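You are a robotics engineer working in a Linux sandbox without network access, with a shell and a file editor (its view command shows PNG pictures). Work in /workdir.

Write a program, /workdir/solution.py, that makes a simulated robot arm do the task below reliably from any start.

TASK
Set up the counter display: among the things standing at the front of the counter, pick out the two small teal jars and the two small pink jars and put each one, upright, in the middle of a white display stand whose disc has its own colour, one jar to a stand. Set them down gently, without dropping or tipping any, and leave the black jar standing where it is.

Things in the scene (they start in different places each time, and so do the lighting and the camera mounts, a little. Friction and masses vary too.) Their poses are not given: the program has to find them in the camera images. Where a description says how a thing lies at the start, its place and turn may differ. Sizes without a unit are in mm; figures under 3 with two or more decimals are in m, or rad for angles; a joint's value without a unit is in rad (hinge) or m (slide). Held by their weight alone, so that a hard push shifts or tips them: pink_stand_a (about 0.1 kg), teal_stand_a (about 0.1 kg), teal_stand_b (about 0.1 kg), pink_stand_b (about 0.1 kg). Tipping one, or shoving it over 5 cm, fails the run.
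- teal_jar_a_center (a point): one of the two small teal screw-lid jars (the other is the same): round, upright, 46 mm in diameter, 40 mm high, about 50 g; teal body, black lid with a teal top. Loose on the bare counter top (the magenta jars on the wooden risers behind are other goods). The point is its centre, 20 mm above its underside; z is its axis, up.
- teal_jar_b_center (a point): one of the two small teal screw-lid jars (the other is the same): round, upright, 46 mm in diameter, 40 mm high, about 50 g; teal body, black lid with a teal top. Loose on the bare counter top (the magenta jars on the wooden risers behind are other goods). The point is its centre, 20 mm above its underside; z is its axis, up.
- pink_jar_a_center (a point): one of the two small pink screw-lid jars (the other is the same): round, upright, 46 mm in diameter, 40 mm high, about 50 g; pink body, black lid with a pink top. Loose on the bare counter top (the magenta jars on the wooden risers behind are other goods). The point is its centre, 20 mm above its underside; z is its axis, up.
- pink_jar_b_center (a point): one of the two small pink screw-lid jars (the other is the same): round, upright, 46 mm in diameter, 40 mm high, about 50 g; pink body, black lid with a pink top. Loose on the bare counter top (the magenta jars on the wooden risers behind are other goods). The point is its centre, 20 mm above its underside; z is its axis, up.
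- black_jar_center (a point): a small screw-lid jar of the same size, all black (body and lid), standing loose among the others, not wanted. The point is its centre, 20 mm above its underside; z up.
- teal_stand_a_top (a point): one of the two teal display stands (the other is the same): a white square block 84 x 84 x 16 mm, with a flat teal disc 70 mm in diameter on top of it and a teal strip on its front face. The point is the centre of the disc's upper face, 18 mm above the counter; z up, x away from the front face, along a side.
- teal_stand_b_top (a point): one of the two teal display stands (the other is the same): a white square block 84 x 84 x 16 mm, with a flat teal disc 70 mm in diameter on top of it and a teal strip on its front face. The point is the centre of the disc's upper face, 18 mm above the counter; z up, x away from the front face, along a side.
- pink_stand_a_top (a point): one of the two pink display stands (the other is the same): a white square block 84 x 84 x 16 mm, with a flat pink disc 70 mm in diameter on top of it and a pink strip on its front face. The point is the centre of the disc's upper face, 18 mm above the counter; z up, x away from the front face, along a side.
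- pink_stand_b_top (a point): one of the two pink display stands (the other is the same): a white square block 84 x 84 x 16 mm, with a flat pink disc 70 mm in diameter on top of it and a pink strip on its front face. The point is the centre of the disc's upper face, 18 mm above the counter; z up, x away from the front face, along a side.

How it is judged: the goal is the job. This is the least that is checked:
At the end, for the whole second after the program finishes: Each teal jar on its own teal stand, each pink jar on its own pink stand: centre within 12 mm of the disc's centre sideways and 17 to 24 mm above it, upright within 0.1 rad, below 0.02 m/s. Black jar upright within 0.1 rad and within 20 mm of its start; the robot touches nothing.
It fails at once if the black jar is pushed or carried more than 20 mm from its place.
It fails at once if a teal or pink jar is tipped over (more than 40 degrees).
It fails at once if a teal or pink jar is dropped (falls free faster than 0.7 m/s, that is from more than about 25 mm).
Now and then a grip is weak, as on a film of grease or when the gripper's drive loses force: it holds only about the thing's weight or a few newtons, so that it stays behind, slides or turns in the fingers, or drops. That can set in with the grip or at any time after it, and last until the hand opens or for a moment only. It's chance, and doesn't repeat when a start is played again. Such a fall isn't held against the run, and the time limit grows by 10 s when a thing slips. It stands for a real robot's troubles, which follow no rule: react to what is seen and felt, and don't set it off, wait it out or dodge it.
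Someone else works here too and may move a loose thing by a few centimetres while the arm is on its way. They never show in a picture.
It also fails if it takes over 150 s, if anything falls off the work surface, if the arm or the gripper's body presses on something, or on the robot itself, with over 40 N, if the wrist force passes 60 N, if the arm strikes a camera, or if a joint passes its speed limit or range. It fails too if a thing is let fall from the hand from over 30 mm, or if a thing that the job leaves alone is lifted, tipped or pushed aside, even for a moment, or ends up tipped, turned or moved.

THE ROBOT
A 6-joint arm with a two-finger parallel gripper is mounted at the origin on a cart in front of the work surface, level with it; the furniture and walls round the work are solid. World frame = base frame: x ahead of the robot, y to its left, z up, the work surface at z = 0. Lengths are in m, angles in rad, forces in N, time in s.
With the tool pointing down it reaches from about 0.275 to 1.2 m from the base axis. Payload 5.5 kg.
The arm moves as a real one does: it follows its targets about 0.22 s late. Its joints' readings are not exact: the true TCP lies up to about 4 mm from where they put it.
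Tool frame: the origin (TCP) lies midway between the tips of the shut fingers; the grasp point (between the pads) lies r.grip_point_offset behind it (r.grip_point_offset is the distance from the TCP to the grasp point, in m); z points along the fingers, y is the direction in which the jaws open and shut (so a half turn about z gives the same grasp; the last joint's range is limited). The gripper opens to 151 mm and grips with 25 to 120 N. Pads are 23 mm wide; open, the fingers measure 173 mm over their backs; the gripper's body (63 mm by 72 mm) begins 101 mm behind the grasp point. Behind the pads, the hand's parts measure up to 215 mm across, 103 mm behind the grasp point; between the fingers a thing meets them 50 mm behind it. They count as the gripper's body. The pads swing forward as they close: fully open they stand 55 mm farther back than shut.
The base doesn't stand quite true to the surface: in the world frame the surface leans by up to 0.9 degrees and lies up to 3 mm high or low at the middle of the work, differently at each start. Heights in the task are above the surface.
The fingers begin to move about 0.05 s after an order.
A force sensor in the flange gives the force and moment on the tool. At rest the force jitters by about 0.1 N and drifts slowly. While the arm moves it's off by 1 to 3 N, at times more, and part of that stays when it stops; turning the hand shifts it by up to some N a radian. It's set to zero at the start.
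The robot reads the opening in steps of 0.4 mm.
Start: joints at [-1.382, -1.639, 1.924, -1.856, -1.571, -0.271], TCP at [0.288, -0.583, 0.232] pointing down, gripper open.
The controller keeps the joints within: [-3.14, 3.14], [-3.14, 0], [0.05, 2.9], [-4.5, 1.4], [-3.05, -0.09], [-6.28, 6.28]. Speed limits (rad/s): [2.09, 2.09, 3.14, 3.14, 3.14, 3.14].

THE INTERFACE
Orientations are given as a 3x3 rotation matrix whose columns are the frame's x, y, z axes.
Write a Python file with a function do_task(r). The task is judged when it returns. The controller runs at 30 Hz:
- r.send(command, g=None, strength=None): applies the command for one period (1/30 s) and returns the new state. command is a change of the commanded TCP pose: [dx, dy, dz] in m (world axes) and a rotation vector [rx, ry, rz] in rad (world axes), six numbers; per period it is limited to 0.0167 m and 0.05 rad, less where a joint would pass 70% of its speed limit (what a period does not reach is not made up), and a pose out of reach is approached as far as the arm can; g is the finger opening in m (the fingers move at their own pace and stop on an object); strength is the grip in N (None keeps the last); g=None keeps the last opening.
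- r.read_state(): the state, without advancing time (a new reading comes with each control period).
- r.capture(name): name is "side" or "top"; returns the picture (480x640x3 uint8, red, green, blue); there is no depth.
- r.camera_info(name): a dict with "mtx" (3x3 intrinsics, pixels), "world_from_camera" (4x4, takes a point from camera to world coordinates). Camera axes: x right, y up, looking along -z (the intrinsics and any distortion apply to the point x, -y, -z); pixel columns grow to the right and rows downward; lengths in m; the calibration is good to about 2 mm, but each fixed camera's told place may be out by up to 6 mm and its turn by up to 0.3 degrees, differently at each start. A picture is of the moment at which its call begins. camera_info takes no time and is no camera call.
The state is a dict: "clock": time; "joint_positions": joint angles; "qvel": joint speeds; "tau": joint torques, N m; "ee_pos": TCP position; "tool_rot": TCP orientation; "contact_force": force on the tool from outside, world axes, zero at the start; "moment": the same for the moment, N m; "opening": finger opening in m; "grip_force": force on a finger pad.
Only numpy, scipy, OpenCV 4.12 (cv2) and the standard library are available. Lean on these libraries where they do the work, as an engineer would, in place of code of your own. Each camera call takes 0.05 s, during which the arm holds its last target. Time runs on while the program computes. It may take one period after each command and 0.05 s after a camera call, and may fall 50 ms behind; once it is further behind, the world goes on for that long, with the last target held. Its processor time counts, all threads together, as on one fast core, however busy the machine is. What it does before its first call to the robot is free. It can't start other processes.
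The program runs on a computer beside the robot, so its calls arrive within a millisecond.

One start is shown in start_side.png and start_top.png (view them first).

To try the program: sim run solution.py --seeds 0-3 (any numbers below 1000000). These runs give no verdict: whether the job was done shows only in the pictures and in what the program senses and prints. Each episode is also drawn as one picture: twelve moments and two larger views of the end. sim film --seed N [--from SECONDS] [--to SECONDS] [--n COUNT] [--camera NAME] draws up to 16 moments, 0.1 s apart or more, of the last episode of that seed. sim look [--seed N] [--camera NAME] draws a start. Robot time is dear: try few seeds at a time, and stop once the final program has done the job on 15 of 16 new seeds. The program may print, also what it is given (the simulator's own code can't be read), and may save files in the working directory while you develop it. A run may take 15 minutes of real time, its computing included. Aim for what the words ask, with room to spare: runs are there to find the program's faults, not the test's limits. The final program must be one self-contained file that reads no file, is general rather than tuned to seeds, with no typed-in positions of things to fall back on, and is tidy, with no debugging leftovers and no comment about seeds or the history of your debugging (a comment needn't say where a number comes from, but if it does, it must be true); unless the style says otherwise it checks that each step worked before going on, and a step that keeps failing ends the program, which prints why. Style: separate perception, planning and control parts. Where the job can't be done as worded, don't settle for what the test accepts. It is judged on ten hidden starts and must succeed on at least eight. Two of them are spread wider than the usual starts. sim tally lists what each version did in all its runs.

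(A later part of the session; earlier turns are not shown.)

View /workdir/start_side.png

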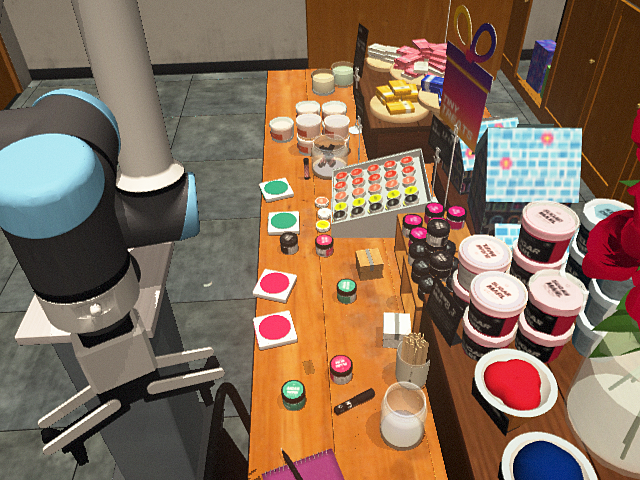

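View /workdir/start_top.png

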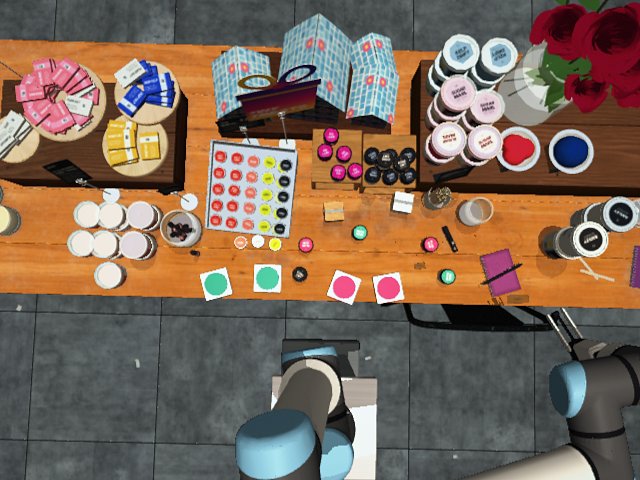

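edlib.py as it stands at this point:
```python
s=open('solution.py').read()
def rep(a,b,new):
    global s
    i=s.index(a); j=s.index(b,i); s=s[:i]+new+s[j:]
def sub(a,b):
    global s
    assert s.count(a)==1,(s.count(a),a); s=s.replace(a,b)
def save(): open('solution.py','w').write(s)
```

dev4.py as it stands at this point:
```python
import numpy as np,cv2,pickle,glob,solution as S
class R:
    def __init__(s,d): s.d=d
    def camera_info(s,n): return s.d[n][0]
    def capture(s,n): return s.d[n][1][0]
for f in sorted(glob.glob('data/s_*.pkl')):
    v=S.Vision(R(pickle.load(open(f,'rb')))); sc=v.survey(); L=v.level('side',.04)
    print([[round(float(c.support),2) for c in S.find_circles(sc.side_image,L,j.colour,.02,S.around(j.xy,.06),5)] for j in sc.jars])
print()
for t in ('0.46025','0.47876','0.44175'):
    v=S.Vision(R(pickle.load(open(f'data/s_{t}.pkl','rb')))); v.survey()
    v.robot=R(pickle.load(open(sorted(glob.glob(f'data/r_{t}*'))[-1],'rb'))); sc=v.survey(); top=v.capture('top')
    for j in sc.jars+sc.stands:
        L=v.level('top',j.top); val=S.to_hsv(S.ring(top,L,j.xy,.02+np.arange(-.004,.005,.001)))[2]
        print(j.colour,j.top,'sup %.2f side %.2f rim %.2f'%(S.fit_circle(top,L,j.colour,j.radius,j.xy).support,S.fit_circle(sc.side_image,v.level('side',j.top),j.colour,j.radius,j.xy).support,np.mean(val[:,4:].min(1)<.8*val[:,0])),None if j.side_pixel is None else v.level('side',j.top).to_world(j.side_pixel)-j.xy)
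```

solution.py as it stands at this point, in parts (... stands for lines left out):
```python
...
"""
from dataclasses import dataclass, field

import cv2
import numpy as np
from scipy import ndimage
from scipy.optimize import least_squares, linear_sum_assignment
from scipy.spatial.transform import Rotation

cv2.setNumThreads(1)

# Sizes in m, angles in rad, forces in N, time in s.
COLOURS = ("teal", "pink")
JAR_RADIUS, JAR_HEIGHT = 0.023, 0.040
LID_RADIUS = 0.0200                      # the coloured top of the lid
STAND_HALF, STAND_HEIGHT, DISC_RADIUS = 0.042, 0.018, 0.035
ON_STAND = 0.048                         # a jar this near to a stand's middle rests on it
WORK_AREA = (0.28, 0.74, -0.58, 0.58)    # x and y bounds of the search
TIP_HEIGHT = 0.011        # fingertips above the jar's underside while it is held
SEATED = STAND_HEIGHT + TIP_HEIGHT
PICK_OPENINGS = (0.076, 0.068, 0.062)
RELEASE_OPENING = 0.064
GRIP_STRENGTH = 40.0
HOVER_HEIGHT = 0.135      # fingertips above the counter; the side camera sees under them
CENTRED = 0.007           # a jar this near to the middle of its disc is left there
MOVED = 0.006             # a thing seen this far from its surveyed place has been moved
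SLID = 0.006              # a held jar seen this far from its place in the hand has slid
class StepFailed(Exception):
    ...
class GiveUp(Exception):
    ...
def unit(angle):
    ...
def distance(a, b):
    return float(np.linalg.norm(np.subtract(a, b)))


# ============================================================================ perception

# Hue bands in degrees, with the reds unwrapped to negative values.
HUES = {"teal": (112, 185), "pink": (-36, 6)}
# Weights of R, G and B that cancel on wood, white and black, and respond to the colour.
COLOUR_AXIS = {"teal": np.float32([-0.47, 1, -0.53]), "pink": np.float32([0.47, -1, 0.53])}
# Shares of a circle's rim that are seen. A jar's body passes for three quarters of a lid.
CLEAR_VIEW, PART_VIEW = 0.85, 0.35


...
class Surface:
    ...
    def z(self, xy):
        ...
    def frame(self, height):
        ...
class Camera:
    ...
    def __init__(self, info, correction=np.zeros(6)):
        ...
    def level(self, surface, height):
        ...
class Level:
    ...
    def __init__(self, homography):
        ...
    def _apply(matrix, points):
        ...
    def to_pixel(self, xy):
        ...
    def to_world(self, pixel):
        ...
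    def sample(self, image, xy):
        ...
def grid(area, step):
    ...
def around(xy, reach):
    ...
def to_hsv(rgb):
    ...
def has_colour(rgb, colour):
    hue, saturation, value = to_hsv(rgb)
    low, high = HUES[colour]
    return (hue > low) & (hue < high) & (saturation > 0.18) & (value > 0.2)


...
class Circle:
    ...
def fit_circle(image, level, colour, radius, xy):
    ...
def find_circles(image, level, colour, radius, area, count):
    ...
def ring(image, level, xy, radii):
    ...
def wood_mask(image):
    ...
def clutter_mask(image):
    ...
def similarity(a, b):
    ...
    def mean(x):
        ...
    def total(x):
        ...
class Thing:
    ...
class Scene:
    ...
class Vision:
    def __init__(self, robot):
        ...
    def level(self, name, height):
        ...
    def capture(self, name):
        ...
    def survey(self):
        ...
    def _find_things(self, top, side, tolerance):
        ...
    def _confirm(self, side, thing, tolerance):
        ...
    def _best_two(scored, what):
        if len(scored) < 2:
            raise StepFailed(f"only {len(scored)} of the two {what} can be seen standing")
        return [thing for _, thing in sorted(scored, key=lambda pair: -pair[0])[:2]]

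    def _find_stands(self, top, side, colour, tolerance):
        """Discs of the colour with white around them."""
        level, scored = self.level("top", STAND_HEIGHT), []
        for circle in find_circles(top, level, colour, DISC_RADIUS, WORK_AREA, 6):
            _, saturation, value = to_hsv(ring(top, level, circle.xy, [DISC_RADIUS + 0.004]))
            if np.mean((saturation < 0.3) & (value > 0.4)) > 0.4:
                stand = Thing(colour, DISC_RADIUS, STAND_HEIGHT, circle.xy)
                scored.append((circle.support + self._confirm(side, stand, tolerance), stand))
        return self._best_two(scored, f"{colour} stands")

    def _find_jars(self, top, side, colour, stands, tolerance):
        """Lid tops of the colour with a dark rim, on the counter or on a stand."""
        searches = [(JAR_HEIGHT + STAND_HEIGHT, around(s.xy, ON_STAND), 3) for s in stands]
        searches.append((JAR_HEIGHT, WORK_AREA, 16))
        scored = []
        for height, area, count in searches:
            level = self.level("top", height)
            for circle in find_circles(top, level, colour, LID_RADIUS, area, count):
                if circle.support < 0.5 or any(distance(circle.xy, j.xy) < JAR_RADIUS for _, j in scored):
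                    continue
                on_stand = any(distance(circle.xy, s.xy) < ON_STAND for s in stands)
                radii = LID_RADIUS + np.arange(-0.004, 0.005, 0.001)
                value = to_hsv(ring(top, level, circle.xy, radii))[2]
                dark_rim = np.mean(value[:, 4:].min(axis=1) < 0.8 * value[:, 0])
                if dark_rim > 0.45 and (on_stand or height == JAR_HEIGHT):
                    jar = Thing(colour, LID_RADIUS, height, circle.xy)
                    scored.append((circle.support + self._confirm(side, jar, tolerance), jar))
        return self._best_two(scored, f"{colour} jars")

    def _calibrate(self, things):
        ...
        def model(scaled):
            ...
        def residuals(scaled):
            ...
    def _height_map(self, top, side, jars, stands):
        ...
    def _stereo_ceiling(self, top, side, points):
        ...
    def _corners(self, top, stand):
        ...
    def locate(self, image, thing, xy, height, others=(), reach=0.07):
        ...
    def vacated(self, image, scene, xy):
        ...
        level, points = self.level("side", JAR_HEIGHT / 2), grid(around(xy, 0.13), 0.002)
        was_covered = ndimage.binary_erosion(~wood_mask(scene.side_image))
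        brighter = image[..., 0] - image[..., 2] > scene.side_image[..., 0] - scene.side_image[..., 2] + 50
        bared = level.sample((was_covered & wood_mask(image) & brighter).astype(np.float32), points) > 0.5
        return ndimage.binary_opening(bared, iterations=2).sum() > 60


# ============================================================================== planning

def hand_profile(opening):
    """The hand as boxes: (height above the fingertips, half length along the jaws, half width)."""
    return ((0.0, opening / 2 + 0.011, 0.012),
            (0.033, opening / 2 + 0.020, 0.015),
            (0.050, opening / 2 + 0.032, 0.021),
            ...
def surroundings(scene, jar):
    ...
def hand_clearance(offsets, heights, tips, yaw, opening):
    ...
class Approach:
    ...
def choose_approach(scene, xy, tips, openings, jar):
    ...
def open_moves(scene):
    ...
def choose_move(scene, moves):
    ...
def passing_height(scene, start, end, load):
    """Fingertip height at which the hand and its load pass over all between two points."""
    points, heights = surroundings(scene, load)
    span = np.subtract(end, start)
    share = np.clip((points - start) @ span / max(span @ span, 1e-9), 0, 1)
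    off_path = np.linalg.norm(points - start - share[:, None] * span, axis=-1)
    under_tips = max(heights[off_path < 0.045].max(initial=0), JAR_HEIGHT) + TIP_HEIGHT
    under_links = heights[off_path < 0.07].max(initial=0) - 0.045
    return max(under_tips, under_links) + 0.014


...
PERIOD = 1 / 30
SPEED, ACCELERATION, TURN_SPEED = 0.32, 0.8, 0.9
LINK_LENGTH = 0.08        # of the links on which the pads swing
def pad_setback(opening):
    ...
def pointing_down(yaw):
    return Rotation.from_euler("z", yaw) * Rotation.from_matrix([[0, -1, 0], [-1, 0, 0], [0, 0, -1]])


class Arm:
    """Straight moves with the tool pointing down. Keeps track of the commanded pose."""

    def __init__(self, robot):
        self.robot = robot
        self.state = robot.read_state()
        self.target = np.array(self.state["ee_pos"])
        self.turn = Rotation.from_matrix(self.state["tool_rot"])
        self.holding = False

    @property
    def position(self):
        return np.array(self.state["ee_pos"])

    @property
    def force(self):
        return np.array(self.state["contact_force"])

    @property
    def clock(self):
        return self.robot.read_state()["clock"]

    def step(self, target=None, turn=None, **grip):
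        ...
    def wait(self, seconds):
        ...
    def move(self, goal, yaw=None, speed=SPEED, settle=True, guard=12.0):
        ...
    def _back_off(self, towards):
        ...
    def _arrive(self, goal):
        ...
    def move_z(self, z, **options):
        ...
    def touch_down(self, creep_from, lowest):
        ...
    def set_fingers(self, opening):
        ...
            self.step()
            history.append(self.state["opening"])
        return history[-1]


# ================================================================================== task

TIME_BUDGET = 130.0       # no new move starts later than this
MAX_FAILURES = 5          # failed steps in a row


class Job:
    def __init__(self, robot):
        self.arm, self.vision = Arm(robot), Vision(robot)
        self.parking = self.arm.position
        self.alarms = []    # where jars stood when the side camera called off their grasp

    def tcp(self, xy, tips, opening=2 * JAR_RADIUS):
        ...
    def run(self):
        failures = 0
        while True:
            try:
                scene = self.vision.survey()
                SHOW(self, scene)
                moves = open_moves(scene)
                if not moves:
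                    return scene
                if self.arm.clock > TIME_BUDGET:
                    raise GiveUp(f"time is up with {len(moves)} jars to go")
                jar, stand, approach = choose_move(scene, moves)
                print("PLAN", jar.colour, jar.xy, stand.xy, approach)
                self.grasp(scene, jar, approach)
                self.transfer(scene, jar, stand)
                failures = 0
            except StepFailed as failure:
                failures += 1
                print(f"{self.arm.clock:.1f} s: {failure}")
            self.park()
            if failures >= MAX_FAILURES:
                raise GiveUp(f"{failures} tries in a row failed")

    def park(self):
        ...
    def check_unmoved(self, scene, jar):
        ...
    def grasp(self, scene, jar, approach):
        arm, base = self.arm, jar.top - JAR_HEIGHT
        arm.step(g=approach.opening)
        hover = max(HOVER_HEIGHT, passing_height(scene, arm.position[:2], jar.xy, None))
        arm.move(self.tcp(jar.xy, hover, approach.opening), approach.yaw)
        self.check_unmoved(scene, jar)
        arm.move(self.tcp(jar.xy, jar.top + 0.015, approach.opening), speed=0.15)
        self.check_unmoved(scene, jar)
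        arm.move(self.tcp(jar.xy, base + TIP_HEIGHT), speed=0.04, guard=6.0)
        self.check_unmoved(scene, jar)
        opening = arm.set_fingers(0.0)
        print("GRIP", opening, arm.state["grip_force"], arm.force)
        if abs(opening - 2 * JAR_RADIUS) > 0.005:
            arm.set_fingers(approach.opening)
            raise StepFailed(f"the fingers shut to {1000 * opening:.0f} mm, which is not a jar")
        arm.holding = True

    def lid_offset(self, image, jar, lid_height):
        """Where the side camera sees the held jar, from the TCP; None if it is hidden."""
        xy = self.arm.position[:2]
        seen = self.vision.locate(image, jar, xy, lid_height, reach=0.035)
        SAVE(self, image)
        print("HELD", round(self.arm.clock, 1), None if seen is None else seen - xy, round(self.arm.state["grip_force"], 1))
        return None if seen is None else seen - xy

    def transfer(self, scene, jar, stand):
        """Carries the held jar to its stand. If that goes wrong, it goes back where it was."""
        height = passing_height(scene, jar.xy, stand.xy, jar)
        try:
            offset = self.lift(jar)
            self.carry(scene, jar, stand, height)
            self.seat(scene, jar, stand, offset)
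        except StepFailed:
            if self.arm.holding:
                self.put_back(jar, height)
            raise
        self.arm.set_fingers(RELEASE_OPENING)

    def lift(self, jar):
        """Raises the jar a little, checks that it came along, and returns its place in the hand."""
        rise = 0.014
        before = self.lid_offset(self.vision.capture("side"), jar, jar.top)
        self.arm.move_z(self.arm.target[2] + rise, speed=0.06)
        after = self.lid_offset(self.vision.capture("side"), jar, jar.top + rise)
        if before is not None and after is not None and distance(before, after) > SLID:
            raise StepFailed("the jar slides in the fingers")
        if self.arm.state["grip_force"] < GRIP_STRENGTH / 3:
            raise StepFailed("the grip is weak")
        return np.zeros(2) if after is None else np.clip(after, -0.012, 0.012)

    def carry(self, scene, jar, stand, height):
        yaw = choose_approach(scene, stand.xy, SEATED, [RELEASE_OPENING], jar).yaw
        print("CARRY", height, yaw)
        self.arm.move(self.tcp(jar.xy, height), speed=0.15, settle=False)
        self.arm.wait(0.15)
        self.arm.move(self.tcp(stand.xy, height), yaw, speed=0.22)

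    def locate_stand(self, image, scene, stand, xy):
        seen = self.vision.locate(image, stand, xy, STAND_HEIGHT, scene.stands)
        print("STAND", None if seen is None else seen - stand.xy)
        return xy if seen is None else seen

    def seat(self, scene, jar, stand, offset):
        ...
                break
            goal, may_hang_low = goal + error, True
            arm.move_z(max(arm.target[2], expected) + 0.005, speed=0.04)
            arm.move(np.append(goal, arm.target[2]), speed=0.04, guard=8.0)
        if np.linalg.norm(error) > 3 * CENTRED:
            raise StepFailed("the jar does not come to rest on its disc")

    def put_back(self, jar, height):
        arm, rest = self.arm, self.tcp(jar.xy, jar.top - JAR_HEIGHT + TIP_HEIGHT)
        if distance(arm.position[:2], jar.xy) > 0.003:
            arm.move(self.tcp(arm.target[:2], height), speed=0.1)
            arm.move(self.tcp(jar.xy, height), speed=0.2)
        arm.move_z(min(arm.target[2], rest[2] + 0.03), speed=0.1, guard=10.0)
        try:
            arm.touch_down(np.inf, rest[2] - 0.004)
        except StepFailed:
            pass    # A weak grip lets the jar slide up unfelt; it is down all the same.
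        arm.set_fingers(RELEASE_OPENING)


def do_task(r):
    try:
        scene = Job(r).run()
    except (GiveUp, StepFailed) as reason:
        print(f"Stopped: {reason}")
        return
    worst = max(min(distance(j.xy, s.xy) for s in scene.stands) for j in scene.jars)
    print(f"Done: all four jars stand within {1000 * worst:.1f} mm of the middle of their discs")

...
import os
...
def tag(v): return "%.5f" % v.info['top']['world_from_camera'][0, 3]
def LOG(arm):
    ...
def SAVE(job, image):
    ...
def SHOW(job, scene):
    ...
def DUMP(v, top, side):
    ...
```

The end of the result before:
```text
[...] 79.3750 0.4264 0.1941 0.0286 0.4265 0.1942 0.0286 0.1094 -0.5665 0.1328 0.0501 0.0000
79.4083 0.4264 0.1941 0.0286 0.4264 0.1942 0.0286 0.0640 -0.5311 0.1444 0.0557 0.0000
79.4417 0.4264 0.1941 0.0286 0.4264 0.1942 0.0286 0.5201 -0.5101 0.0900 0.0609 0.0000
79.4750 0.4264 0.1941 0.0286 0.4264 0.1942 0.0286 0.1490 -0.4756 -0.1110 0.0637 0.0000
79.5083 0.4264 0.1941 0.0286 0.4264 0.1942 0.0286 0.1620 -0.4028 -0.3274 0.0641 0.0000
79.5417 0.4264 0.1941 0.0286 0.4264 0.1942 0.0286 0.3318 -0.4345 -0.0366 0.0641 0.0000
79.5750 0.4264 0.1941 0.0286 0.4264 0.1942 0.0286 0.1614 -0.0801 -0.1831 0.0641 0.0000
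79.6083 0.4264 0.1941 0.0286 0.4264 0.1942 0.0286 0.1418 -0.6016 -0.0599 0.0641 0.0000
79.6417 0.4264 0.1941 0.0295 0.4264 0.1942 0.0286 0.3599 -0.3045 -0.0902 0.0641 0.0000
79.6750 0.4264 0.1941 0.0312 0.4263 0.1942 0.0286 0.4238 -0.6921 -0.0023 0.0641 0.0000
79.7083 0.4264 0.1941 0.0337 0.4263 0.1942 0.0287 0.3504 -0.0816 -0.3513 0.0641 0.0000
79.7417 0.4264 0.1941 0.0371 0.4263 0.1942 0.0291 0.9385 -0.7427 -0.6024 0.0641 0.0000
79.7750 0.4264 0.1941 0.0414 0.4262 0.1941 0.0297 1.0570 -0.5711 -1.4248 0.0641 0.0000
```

```bash
cd /workdir; python3 - <<'E'
from edlib import *
rep("    under_tips = max(","# ======",'''    under_load = max(heights[off_path < 0.045].max(initial=0) + 0.024, JAR_HEIGHT + 0.012)
    under_links = heights[off_path < 0.07].max(initial=0) - 0.03
    return max(under_load + TIP_HEIGHT, under_links)


def plan_carry(scene, jar, stand):
    """Waypoints and fingertip height of a short, low route that keeps the jar over bare counter
    where it can, since a jar that slips lands upright there."""
    occupied, _ = surroundings(scene, jar)
    things = cKDTree(occupied)
    span = stand.xy - jar.xy
    length = np.linalg.norm(span)
    routes = [[jar.xy, stand.xy]]
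    if length > 0.1:
        sideways = np.array([-span[1], span[0]]) / length
        corners = [jar.xy + share * span + aside * sideways
                   for share in (0.15, 0.5, 0.85) for aside in np.linspace(-0.12, 0.12, 9)]
        routes += [[jar.xy, corner, stand.xy] for corner in corners
                   if corner[0] > min(jar.xy[0], stand.xy[0])]    # away from the counter's edge

    def rate(route):
        legs = list(zip(route, route[1:]))
        height = max(passing_height(scene, a, b, jar) for a, b in legs)
        cost = 3 * height + 0.03 * len(legs)
        for a, b in legs:
            overhang = things.query(np.linspace(a, b, 40))[0] < JAR_RADIUS + 0.005
            cost += distance(a, b) * (1 + 2 * overhang.mean())
        return cost, route, height

    return min(map(rate, routes), key=lambda rated: rated[0])[1:]


''')
sub('''    """Fingertip height at which the hand and its load pass over all between two points."""''',
'''    """Fingertip height at which the hand passes over all between two points, even with a jar
    that has slid down in the fingers."""''')
sub("from scipy.spatial.transform","from scipy.spatial import cKDTree\nfrom scipy.spatial.transform")
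sub('''        height = passing_height(scene, jar.xy, stand.xy, jar)
        try:
            offset = self.lift(jar)
            self.carry(scene, jar, stand, height)
''','''        source = self.arm.target
        try:
            offset = self.lift(jar)
            self.carry(route, height, yaw)
''')
sub("self.put_back(jar, height)","self.put_back(scene, jar, source)")
sub("def transfer(self, scene, jar, stand):","def transfer(self, scene, jar, stand, route, height, yaw):")
sub('''                self.grasp(scene, jar, approach)
                self.transfer(scene, jar, stand)
''','''                route, height = plan_carry(scene, jar, stand)
                yaw = choose_approach(scene, stand.xy, SEATED, [RELEASE_OPENING], jar).yaw
                print("CARRY", np.array(route).ravel(), height, yaw, self.hand_eye.offset)
                self.grasp(scene, jar, approach)
                self.transfer(scene, jar, stand, route, height, yaw)
''')
rep("    def carry(","    def locate_stand",'''    def carry(self, route, height, yaw):
        self.arm.move_z(self.tcp(route[0], height)[2], speed=0.15, settle=False)
        self.arm.wait(0.15)
        for corner in route[1:]:
            last = corner is route[-1]
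            self.arm.move(self.tcp(corner, height), yaw if last else None, speed=0.22, settle=last)

''')
rep("    def put_back(","def do_task",'''    def put_back(self, scene, jar, source):
        arm = self.arm
        if distance(arm.position[:2], source[:2]) > 0.003:
            height = passing_height(scene, arm.target[:2], source[:2], jar)
            arm.move(self.tcp(arm.target[:2], height), speed=0.1)
            arm.move(self.tcp(source[:2], height), speed=0.2)
            arm.move_z(source[2] + 0.03, speed=0.1)
        try:
            arm.touch_down(np.inf, source[2] - 0.003)
        except StepFailed:
            pass    # A weak grip lets the jar slide up unfelt; it is down all the same.
        arm.set_fingers(RELEASE_OPENING)


''')
sub('''# ============================================================================== planning''','''class HandEye:
    """Estimates how far the cameras' idea of a place lies from the arm's. The jaws centre a jar,
    so each sight of a held jar measures this offset along the jaws."""

    def __init__(self):
        self.normal_matrix, self.sum = 0.3 * np.eye(2), np.zeros(2)

    def add(self, seen_from_tcp, jaws):
        self.normal_matrix += np.outer(jaws, jaws)
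        self.sum += jaws * np.clip(jaws @ seen_from_tcp, -0.012, 0.012)

    @property
    def offset(self):
        return np.linalg.solve(self.normal_matrix, self.sum)


# ============================================================================== planning''')
sub("self.arm, self.vision = Arm(robot), Vision(robot)","self.arm, self.vision, self.hand_eye = Arm(robot), Vision(robot), HandEye()")
sub('''    @property
    def clock(self):''','''    @property
    def jaws(self):
        return np.array(self.state["tool_rot"])[:2, 1]

    @property
    def clock(self):''')
sub('''jar.top)
        self.arm.move_z(self.arm.target[2] + rise''','''jar.top)
        if before is not None:
            self.hand_eye.add(before, self.arm.jaws)
        self.arm.move_z(self.arm.target[2] + rise''')
sub('''        arm, base = self.arm, jar.top - JAR_HEIGHT
''','''        arm, xy = self.arm, jar.xy - self.hand_eye.offset
''')
sub("arm.position[:2], jar.xy, None))\n        arm.move(self.tcp(jar.xy, hover","arm.position[:2], xy, None))\n        arm.move(self.tcp(xy, hover")
sub("self.tcp(jar.xy, jar.top + 0.015","self.tcp(xy, jar.top + 0.015")
sub("self.tcp(jar.xy, base + TIP_HEIGHT), speed=0.04, guard=6.0","self.tcp(xy, jar.top - JAR_HEIGHT + TIP_HEIGHT), speed=0.03, guard=5.0")
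sub("(saturation < 0.3) & (value > 0.4)) > 0.4:","(saturation < 0.35) & (value > 0.3)) > 0.4:")
sub("TIME_BUDGET = 130.0","TIME_BUDGET = 128.0")
sub('''        if len(scored) < 2:''','''        if len(scored) != 2: print("CANDS", what, [(round(a, 2), t.xy) for a, t in scored])
        if len(scored) < 2:''')
save()
E
cat > dev5.py <<'E'
import numpy as np,cv2,pickle,glob,time,solution as S
class R:
    def __init__(s,d,f=lambda x:x): s.d=d; s.f=f
    def camera_info(s,n): return s.d[n][0]
    def capture(s,n): return s.f(s.d[n][1][0])
g=lambda k,o=0:(lambda x:np.clip(x*np.float32(k)+o,0,255).astype(np.uint8))
P={'dark':g([.55]*3),'bright':g([1.3]*3),'warm':g([1.05,.95,.78]),'cool':g([.85,.95,1.15]),'haze':g([.8]*3,40),'blur':lambda x:cv2.GaussianBlur(x,(0,0),.8),'noise':lambda x:np.clip(x+np.random.randn(*x.shape)*6,0,255).astype(np.uint8)}
F=sorted(glob.glob('data/s_*.pkl'))+[sorted(glob.glob(f'data/r_{t}*'))[-1] for t in ('0.46025','0.47876','0.44175','0.43788','0.47536','0.43667')]
out=[]
for f in F:
    d=pickle.load(open(f,'rb')); v=S.Vision(R(d)); sc=v.survey()
    ref=np.array([t.xy for t in sc.jars+sc.stands]); res=[]
    for k,p in P.items():
        try:
            s2=S.Vision(R(d,p)).survey(); res.append('%s %.1f'%(k,1000*max(np.linalg.norm(ref-t.xy,axis=1).min() for t in s2.jars+s2.stands)))
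        except S.StepFailed as e: res.append(k+' FAIL '+str(e))
    print(f,res)
    if 's_' in f:
        im=cv2.applyColorMap(np.uint8(sc.heights/.2*255),cv2.COLORMAP_TURBO); im[sc.heights==0]=0
        im=cv2.resize(im,None,fx=1.6,fy=1.6,interpolation=cv2.INTER_NEAREST)
        px=lambda p:tuple(np.int32((p-sc.points[0,0])[::-1]/.003*1.6).tolist())
        for j,s in S.open_moves(sc):
            t=time.process_time(); r,h=S.plan_carry(sc,j,s); t=time.process_time()-t
            for a,b in zip(r,r[1:]): cv2.line(im,px(a),px(b),(255,255,255),1)
            print('%.3f (%.2fs)'%(h,t),end=' ')
        print(); out.append(im[::-1,::-1])
cv2.imwrite('z.png',np.vstack([np.hstack(out[i:i+3]) for i in range(0,12,3)]))
E
python3 dev5.py | cut -c1-250
```

View /workdir/z.png

```text
CANDS pink jars [(np.float64(2.0), array([0.4182, 0.2466])), (np.float64(2.0), array([ 0.5858, -0.2601])), (np.float64(1.17), array([0.698 , 0.3407]))]
data/s_0.42818.pkl ['dark 0.6', 'bright 0.8', 'warm 0.9', 'cool 1.4', 'haze 0.3', 'blur 1.1', 'noise 1.0']
0.100 (0.10s) 0.063 (0.10s) 0.063 (0.10s) 0.135 (0.14s) 
CANDS pink stands []
CANDS pink jars [(np.float64(1.98), array([ 0.5042, -0.1237])), (np.float64(2.0), array([0.4691, 0.2269])), (np.float64(0.56), array([0.708 , 0.3381]))]
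data/s_0.43667.pkl ['dark 0.3', 'bright 1.2', 'warm 0.3', 'cool FAIL only 0 of the two pink stands can be seen standing', 'haze 0.2', 'blur 0.5', 'noise 0.4']
0.063 (0.10s) 0.080 (0.14s) 0.063 (0.11s) 0.063 (0.01s) 
CANDS pink stands []
data/s_0.43788.pkl ['dark 0.6', 'bright 1.3', 'warm 1.5', 'cool FAIL only 0 of the two pink stands can be seen standing', 'haze 0.4', 'blur 0.9', 'noise 0.8']
0.063 (0.14s) 0.063 (0.10s) 0.135 (0.15s) 0.063 (0.14s) 
CANDS pink jars [(np.float64(1.44), array([0.5249, 0.0637])), (np.float64(1.6), array([0.4317, 0.1191])), (np.float64(1.12), array([0.7142, 0.3452]))]
data/s_0.44175.pkl ['dark 0.5', 'bright 0.9', 'warm 0.5', 'cool FAIL the two cameras see too few things in common', 'haze 0.7', 'blur 0.5', 'noise 0.5']
0.075 (0.11s) 0.063 (0.11s) 0.063 (0.10s) 0.063 (0.10s) 
CANDS pink jars [(np.float64(2.0), array([0.4613, 0.3678])), (np.float64(2.0), array([ 0.4392, -0.3347])), (np.float64(0.54), array([0.6123, 0.3438]))]
CANDS pink jars [(np.float64(2.0), array([ 0.4406, -0.3363])), (np.float64(2.0), array([0.4625, 0.3664])), (np.float64(0.54), array([0.7096, 0.3384]))]
CANDS pink jars [(np.float64(2.0), array([0.4613, 0.3678])), (np.float64(2.0), array([ 0.4392, -0.3347])), (np.float64(0.5), array([0.708 , 0.3403]))]
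CANDS pink jars [(np.float64(2.0), array([ 0.4406, -0.3365])), (np.float64(2.0), array([0.4625, 0.3662])), (np.float64(0.5), array([0.7097, 0.3389]))]
CANDS pink stands []
data/s_0.44324.pkl ['dark 0.3', 'bright 1.3', 'warm 0.6', 'cool FAIL only 0 of the two pink stands can be seen standing', 'haze 0.4', 'blur 0.4', 'noise 0.4']
0.063 (0.12s) 0.075 (0.11s) 0.075 (0.10s) 0.080 (0.13s) 
CANDS pink jars [(np.float64(2.0), array([ 0.4276, -0.2063])), (np.float64(2.0), array([0.4731, 0.1139])), (np.float64(0.52), array([0.7174, 0.3439]))]
CANDS pink stands [(np.float64(1.54), array([0.4551, 0.2836]))]
CANDS pink jars [(np.float64(2.0), array([ 0.4224, -0.2058])), (np.float64(1.98), array([0.4674, 0.1144])), (np.float64(0.5), array([0.6603, 0.3467]))]
data/s_0.44961.pkl ['dark 0.2', 'bright 1.1', 'warm 0.2', 'cool FAIL only 1 of the two pink stands can be seen standing', 'haze 0.1', 'blur 0.3', 'noise 0.4']
0.063 (0.10s) 0.100 (0.11s) 0.063 (0.10s) 0.063 (0.10s) 
CANDS pink jars [(np.float64(2.0), array([ 0.4665, -0.3445])), (np.float64(1.98), array([ 0.433 , -0.0303])), (np.float64(0.5), array([0.6598, 0.3456]))]
CANDS pink jars [(np.float64(2.0), array([ 0.4626, -0.3457])), (np.float64(2.0), array([ 0.4293, -0.0308])), (np.float64(0.5), array([0.6558, 0.3444]))]
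CANDS pink jars [(np.float64(1.42), array([ 0.4626, -0.3456])), (np.float64(1.73), array([ 0.4291, -0.0309])), (np.float64(0.52), array([0.7051, 0.3396])), (np.float64(0.5), array([0.6093, 0.3442]))]
CANDS pink jars [(np.float64(2.0), array([ 0.4665, -0.3445])), (np.float64(1.98), array([ 0.4331, -0.0302])), (np.float64(0.56), array([0.7114, 0.3433]))]
CANDS pink jars [(np.float64(2.0), array([ 0.4664, -0.3445])), (np.float64(1.98), array([ 0.433 , -0.0304])), (np.float64(0.52), array([0.7115, 0.3415]))]
data/s_0.45013.pkl ['dark 0.1', 'bright 0.7', 'warm 0.2', 'cool 0.7', 'haze 0.1', 'blur 0.2', 'noise 0.5']
0.063 (0.11s) 0.063 (0.12s) 0.075 (0.11s) 0.063 (0.09s) 
data/s_0.46025.pkl ['dark 0.4', 'bright 1.3', 'warm 1.0', 'cool 0.6', 'haze 0.3', 'blur 0.3', 'noise 0.3']
0.063 (0.09s) 0.135 (0.13s) 0.063 (0.09s) 0.063 (0.12s) 
CANDS pink jars [(np.float64(2.0), array([ 0.4723, -0.2298])), (np.float64(2.0), array([ 0.5073, -0.2986])), (np.float64(1.12), array([0.6588, 0.3417])), (np.float64(1.08), array([0.7093, 0.3404]))]
CANDS pink jars [(np.float64(2.0), array([ 0.4734, -0.2254])), (np.float64(2.0), array([ 0.5083, -0.2942])), (np.float64(1.08), array([0.6602, 0.3454]))]
CANDS pink jars [(np.float64(2.0), array([ 0.4723, -0.2298])), (np.float64(2.0), array([ 0.5073, -0.2986])), (np.float64(1.08), array([0.7089, 0.3405]))]
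CANDS pink jars [(np.float64(2.0), array([ 0.4734, -0.2254])), (np.float64(2.0), array([ 0.5083, -0.2942])), (np.float64(1.02), array([0.7112, 0.3443]))]
CANDS pink jars [(np.float64(1.79), array([ 0.4724, -0.2298])), (np.float64(1.62), array([ 0.5074, -0.2987])), (np.float64(0.56), array([0.659 , 0.3418]))]
CANDS pink jars [(np.float64(1.56), array([ 0.5083, -0.2943])), (np.float64(1.81), array([ 0.4735, -0.2255])), (np.float64(0.56), array([0.661 , 0.3455]))]
CANDS pink stands []
CANDS pink jars [(np.float64(2.0), array([ 0.4723, -0.2298])), (np.float64(2.0), array([ 0.5073, -0.2986])), (np.float64(1.12), array([0.7094, 0.3404]))]
CANDS pink jars [(np.float64(2.0), array([ 0.4734, -0.2254])), (np.float64(2.0), array([ 0.5083, -0.2943])), (np.float64(1.12), array([0.7116, 0.3443]))]
CANDS pink jars [(np.float64(2.0), array([ 0.4735, -0.2255])), (np.float64(2.0), array([ 0.5083, -0.2941])), (np.float64(0.96), array([0.7116, 0.344 ]))]
data/s_0.46079.pkl ['dark 0.1', 'bright 0.3', 'warm 0.1', 'cool FAIL only 0 of the two pink stands can be seen standing', 'haze 0.1', 'blur 0.2', 'noise 0.3']
0.080 (0.12s) 0.075 (0.11s) 0.063 (0.10s) 0.080 (0.10s) 
data/s_0.46487.pkl ['dark 0.1', 'bright 1.0', 'warm 0.5', 'cool 1.1', 'haze 0.1', 'blur 1.4', 'noise 0.5']
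0.063 (0.12s) 0.063 (0.16s) 0.063 (0.09s) 0.075 (0.09s) 
CANDS pink jars [(np.float64(2.0), array([ 0.4249, -0.0621])), (np.float64(2.0), array([ 0.5047, -0.2568])), (np.float64(0.56), array([0.7021, 0.3416]))]
CANDS pink jars [(np.float64(2.0), array([ 0.428 , -0.0638])), (np.float64(2.0), array([ 0.5082, -0.2587])), (np.float64(0.54), array([0.7046, 0.3407]))]
CANDS pink jars [(np.float64(2.0), array([ 0.5083, -0.2588])), (np.float64(2.0), array([ 0.428 , -0.0639])), (np.float64(0.54), array([0.7057, 0.3418]))]
CANDS pink jars [(np.float64(2.0), array([ 0.4249, -0.0622])), (np.float64(2.0), array([ 0.5047, -0.2569])), (np.float64(0.56), array([0.7028, 0.3425]))]
CANDS pink stands [(np.float64(1.85), array([ 0.4378, -0.3767]))]
CANDS pink jars [(np.float64(2.0), array([ 0.4249, -0.0621])), (np.float64(2.0), array([ 0.5047, -0.2568])), (np.float64(0.5), array([0.6061, 0.3449]))]
CANDS pink jars [(np.float64(2.0), array([ 0.4281, -0.0639])), (np.float64(2.0), array([ 0.5082, -0.2589])), (np.float64(0.9), array([0.7047, 0.3414]))]
data/s_0.47536.pkl ['dark 0.2', 'bright 1.1', 'warm 0.1', 'cool FAIL only 1 of the two pink stands can be seen standing', 'haze 0.1', 'blur 0.6', 'noise 0.4']
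0.075 (0.09s) 0.080 (0.11s) 0.075 (0.13s) 0.063 (0.11s) 
CANDS pink jars [(np.float64(1.98), array([0.4129, 0.3884])), (np.float64(2.0), array([0.4629, 0.1129])), (np.float64(0.96), array([0.7027, 0.3492]))]
CANDS pink jars [(np.float64(1.98), array([0.4663, 0.1079])), (np.float64(2.0), array([0.4166, 0.3833])), (np.float64(0.92), array([0.7069, 0.3447]))]
data/s_0.47876.pkl ['dark 0.2', 'bright 1.2', 'warm 0.3', 'cool 0.5', 'haze 0.2', 'blur 0.7', 'noise 0.3']
0.125 (0.16s) 0.075 (0.12s) 0.100 (0.12s) 0.080 (0.10s) 
CANDS pink jars [(np.float64(1.96), array([0.4417, 0.1163])), (np.float64(1.73), array([ 0.4474, -0.1891])), (np.float64(1.1), array([0.6154, 0.3458]))]
CANDS pink jars [(np.float64(1.92), array([0.4386, 0.1166])), (np.float64(1.75), array([ 0.4443, -0.1888])), (np.float64(1.1), array([0.6122, 0.3459]))]
data/r_0.46025_084.2.pkl ['dark 1.0', 'bright 0.8', 'warm 0.6', 'cool 0.7', 'haze 0.1', 'blur 2.8', 'noise 0.2']
CANDS pink jars [(np.float64(2.0), array([ 0.4566, -0.3478])), (np.float64(2.0), array([0.5295, 0.0044])), (np.float64(0.94), array([0.7065, 0.3443]))]
data/r_0.47876_074.2.pkl ['dark 0.1', 'bright 1.5', 'warm 0.3', 'cool 0.5', 'haze 0.5', 'blur 1.3', 'noise 1.4']
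CANDS pink jars [(np.float64(1.0), array([ 0.4946, -0.0327])), (np.float64(1.0), array([ 0.437 , -0.3148])), (np.float64(1.1), array([0.7141, 0.3452])), (np.float64(1.02), array([0.6634, 0.3457]))]
data/r_0.44175_076.8.pkl ['dark 0.6', 'bright FAIL the two cameras see too few things in common', 'warm 0.4', 'cool FAIL the two cameras see too few things in common', 'haze 0.3', 'blur 1.0', 'noise 0.5']
CANDS pink jars [(np.float64(2.0), array([0.4485, 0.0365])), (np.float64(2.0), array([0.4233, 0.1902])), (np.float64(0.5), array([0.7062, 0.3379]))]
CANDS pink jars [(np.float64(2.0), array([0.4503, 0.0356])), (np.float64(2.0), array([0.4251, 0.1893])), (np.float64(0.5), array([0.7089, 0.3372]))]
CANDS pink jars [(np.float64(2.0), array([0.4502, 0.0356])), (np.float64(2.0), array([0.4251, 0.1893])), (np.float64(0.5), array([0.7086, 0.3372]))]
CANDS pink stands [(np.float64(1.15), array([0.4251, 0.1912]))]
CANDS pink stands []
CANDS pink jars [(np.float64(2.0), array([0.4228, 0.1902]))]
data/r_0.43788_084.0.pkl ['dark 0.5', 'bright FAIL only 1 of the two pink stands can be seen standing', 'warm 0.6', 'cool FAIL only 0 of the two pink stands can be seen standing', 'haze 0.4', 'blur FAIL only 1 of the two pink jars can be seen standin
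CANDS pink jars [(np.float64(2.0), array([ 0.5225, -0.1275])), (np.float64(1.98), array([ 0.4378, -0.376 ])), (np.float64(0.54), array([0.7022, 0.3417]))]
CANDS pink jars [(np.float64(1.98), array([ 0.4411, -0.3777])), (np.float64(2.0), array([ 0.5256, -0.1286])), (np.float64(0.5), array([0.7048, 0.3411]))]
CANDS pink jars [(np.float64(2.0), array([ 0.5256, -0.1286])), (np.float64(1.98), array([ 0.4412, -0.3778])), (np.float64(0.56), array([0.7051, 0.3417]))]
CANDS teal jars [(np.float64(1.85), array([0.4336, 0.2567]))]
CANDS pink stands [(np.float64(1.62), array([ 0.4378, -0.3771]))]
CANDS pink jars [(np.float64(1.92), array([ 0.4378, -0.3774]))]
CANDS pink jars [(np.float64(1.98), array([ 0.5228, -0.1274])), (np.float64(1.96), array([ 0.438, -0.376])), (np.float64(0.52), array([0.6063, 0.3453]))]
data/r_0.47536_079.4.pkl ['dark 0.1', 'bright FAIL only 1 of the two teal jars can be seen standing', 'warm 0.2', 'cool FAIL only 1 of the two pink stands can be seen standing', 'haze 0.1', 'blur FAIL only 1 of the two pink jars can be seen standing'
CANDS pink jars [(np.float64(2.0), array([ 0.6  , -0.136])), (np.float64(2.0), array([0.422 , 0.0824])), (np.float64(0.54), array([0.7066, 0.3374]))]
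CANDS pink stands []
CANDS pink jars [(np.float64(2.0), array([ 0.5996, -0.1337])), (np.float64(2.0), array([0.4224, 0.0847])), (np.float64(0.54), array([0.7083, 0.3402]))]
CANDS pink jars [(np.float64(1.77), array([ 0.6002, -0.1329]))]
CANDS pink jars [(np.float64(1.98), array([ 0.6   , -0.1359])), (np.float64(2.0), array([0.4219, 0.0824])), (np.float64(0.52), array([0.6574, 0.3405]))]
data/r_0.43667_068.2.pkl ['dark 0.0', 'bright FAIL the two cameras see too few things in common', 'warm 0.3', 'cool FAIL only 0 of the two pink stands can be seen standing', 'haze 0.1', 'blur FAIL only 1 of the two pink jars can be seen standing', 'n
```

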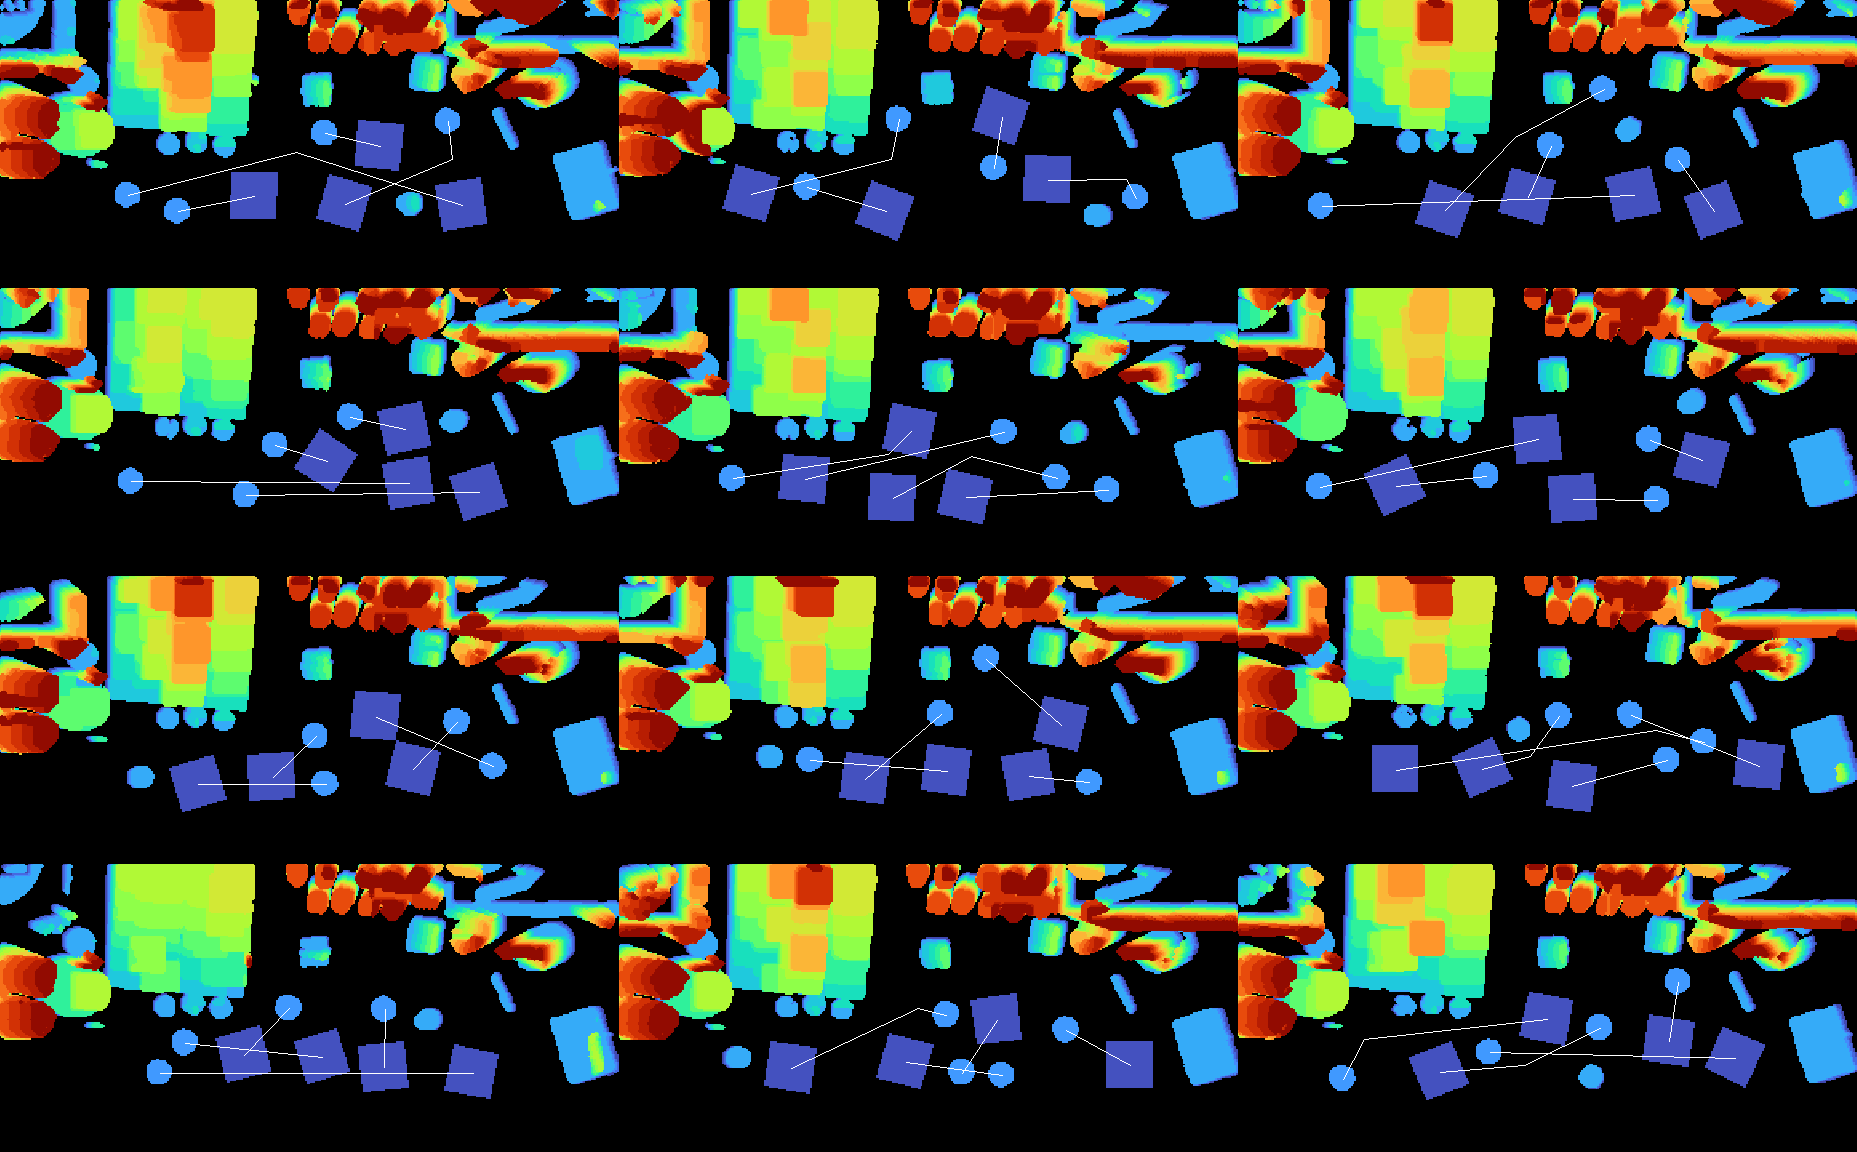

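```bash
cd /workdir; python3 - <<'E'
from edlib import *
sub('{"teal": (112, 185), "pink": (-36, 6)}','{"teal": (105, 195), "pink": (-62, 6)}')
sub("(saturation > 0.18)","(saturation > 0.13)")
sub('''ON_STAND), 3) for s in stands]
        searches.append((JAR_HEIGHT, WORK_AREA, 16))''','''ON_STAND), 3, 0.5) for s in stands]
        searches.append((JAR_HEIGHT, WORK_AREA, 16, 0.7))''')
sub("for height, area, count in searches","for height, area, count, least_support in searches")
sub("if circle.support < 0.5 or any(distance(circle.xy, j.xy) < JAR_RADIUS for _, j in scored):","found_before = any(distance(circle.xy, j.xy) < JAR_RADIUS for _, j in scored)\n                if circle.support < least_support or found_before:")
sub("< 0.8 * value[:, 0])","< 0.85 * value[:, 0])")
save()
E
python3 dev5.py | grep -v '^0\.' | cut -c1-250
```

```text
data/s_0.42818.pkl ['dark 0.6', 'bright 1.0', 'warm 0.8', 'cool 0.9', 'haze 0.3', 'blur 1.1', 'noise 1.0']
data/s_0.43667.pkl ['dark 0.1', 'bright 1.2', 'warm 0.2', 'cool 0.8', 'haze 0.2', 'blur 0.3', 'noise 0.4']
data/s_0.43788.pkl ['dark 0.9', 'bright 1.9', 'warm 1.7', 'cool 1.1', 'haze 0.3', 'blur 1.2', 'noise 0.5']
data/s_0.44175.pkl ['dark 0.5', 'bright 1.0', 'warm 0.5', 'cool 0.7', 'haze 0.7', 'blur 0.5', 'noise 0.5']
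data/s_0.44324.pkl ['dark 0.3', 'bright 1.3', 'warm 0.6', 'cool 0.5', 'haze 0.3', 'blur 0.4', 'noise 0.5']
data/s_0.44961.pkl ['dark 0.2', 'bright 1.1', 'warm 0.2', 'cool 0.6', 'haze 0.1', 'blur 0.3', 'noise 0.3']
data/s_0.45013.pkl ['dark 0.1', 'bright 0.6', 'warm 0.2', 'cool 0.6', 'haze 0.1', 'blur 0.2', 'noise 0.5']
data/s_0.46025.pkl ['dark 0.4', 'bright 1.4', 'warm 1.0', 'cool 0.6', 'haze 0.3', 'blur 0.3', 'noise 0.3']
data/s_0.46079.pkl ['dark 0.1', 'bright 0.3', 'warm 0.1', 'cool 0.3', 'haze 0.1', 'blur 0.2', 'noise 0.3']
data/s_0.46487.pkl ['dark 0.1', 'bright 1.9', 'warm 0.8', 'cool 0.6', 'haze 1.2', 'blur 1.4', 'noise 0.5']
data/s_0.47536.pkl ['dark 0.2', 'bright 1.2', 'warm 0.3', 'cool 1.2', 'haze 0.1', 'blur 0.5', 'noise 0.2']
data/s_0.47876.pkl ['dark 0.2', 'bright 1.2', 'warm 0.3', 'cool 0.5', 'haze 0.2', 'blur 0.7', 'noise 0.8']
CANDS pink stands [(np.float64(1.69), array([ 0.4469, -0.1889])), (np.float64(1.69), array([0.4412, 0.1173])), (np.float64(1.17), array([0.4445, 0.1344]))]
data/r_0.46025_084.2.pkl ['dark 1.0', 'bright 1.4', 'warm 0.5', 'cool 0.6', 'haze 0.1', 'blur 2.7', 'noise 0.8']
data/r_0.47876_074.2.pkl ['dark 0.1', 'bright 1.5', 'warm 0.4', 'cool 0.5', 'haze 0.5', 'blur 1.3', 'noise 0.3']
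data/r_0.44175_076.8.pkl ['dark 0.5', 'bright 1.0', 'warm 0.2', 'cool 0.4', 'haze 0.2', 'blur 1.1', 'noise 0.4']
data/r_0.43788_084.0.pkl ['dark 0.5', 'bright 1.5', 'warm 0.6', 'cool 0.9', 'haze 0.1', 'blur 1.4', 'noise 0.5']
CANDS teal jars [(np.float64(1.85), array([0.4336, 0.2567]))]
CANDS pink jars [(np.float64(1.92), array([ 0.4378, -0.3774]))]
data/r_0.47536_079.4.pkl ['dark 0.1', 'bright FAIL only 1 of the two teal jars can be seen standing', 'warm 0.2', 'cool 1.1', 'haze 0.1', 'blur FAIL only 1 of the two pink jars can be seen standing', 'noise 0.4']
data/r_0.43667_068.2.pkl ['dark 0.0', 'bright 1.2', 'warm 0.3', 'cool 0.7', 'haze 0.1', 'blur 1.3', 'noise 0.5']
```

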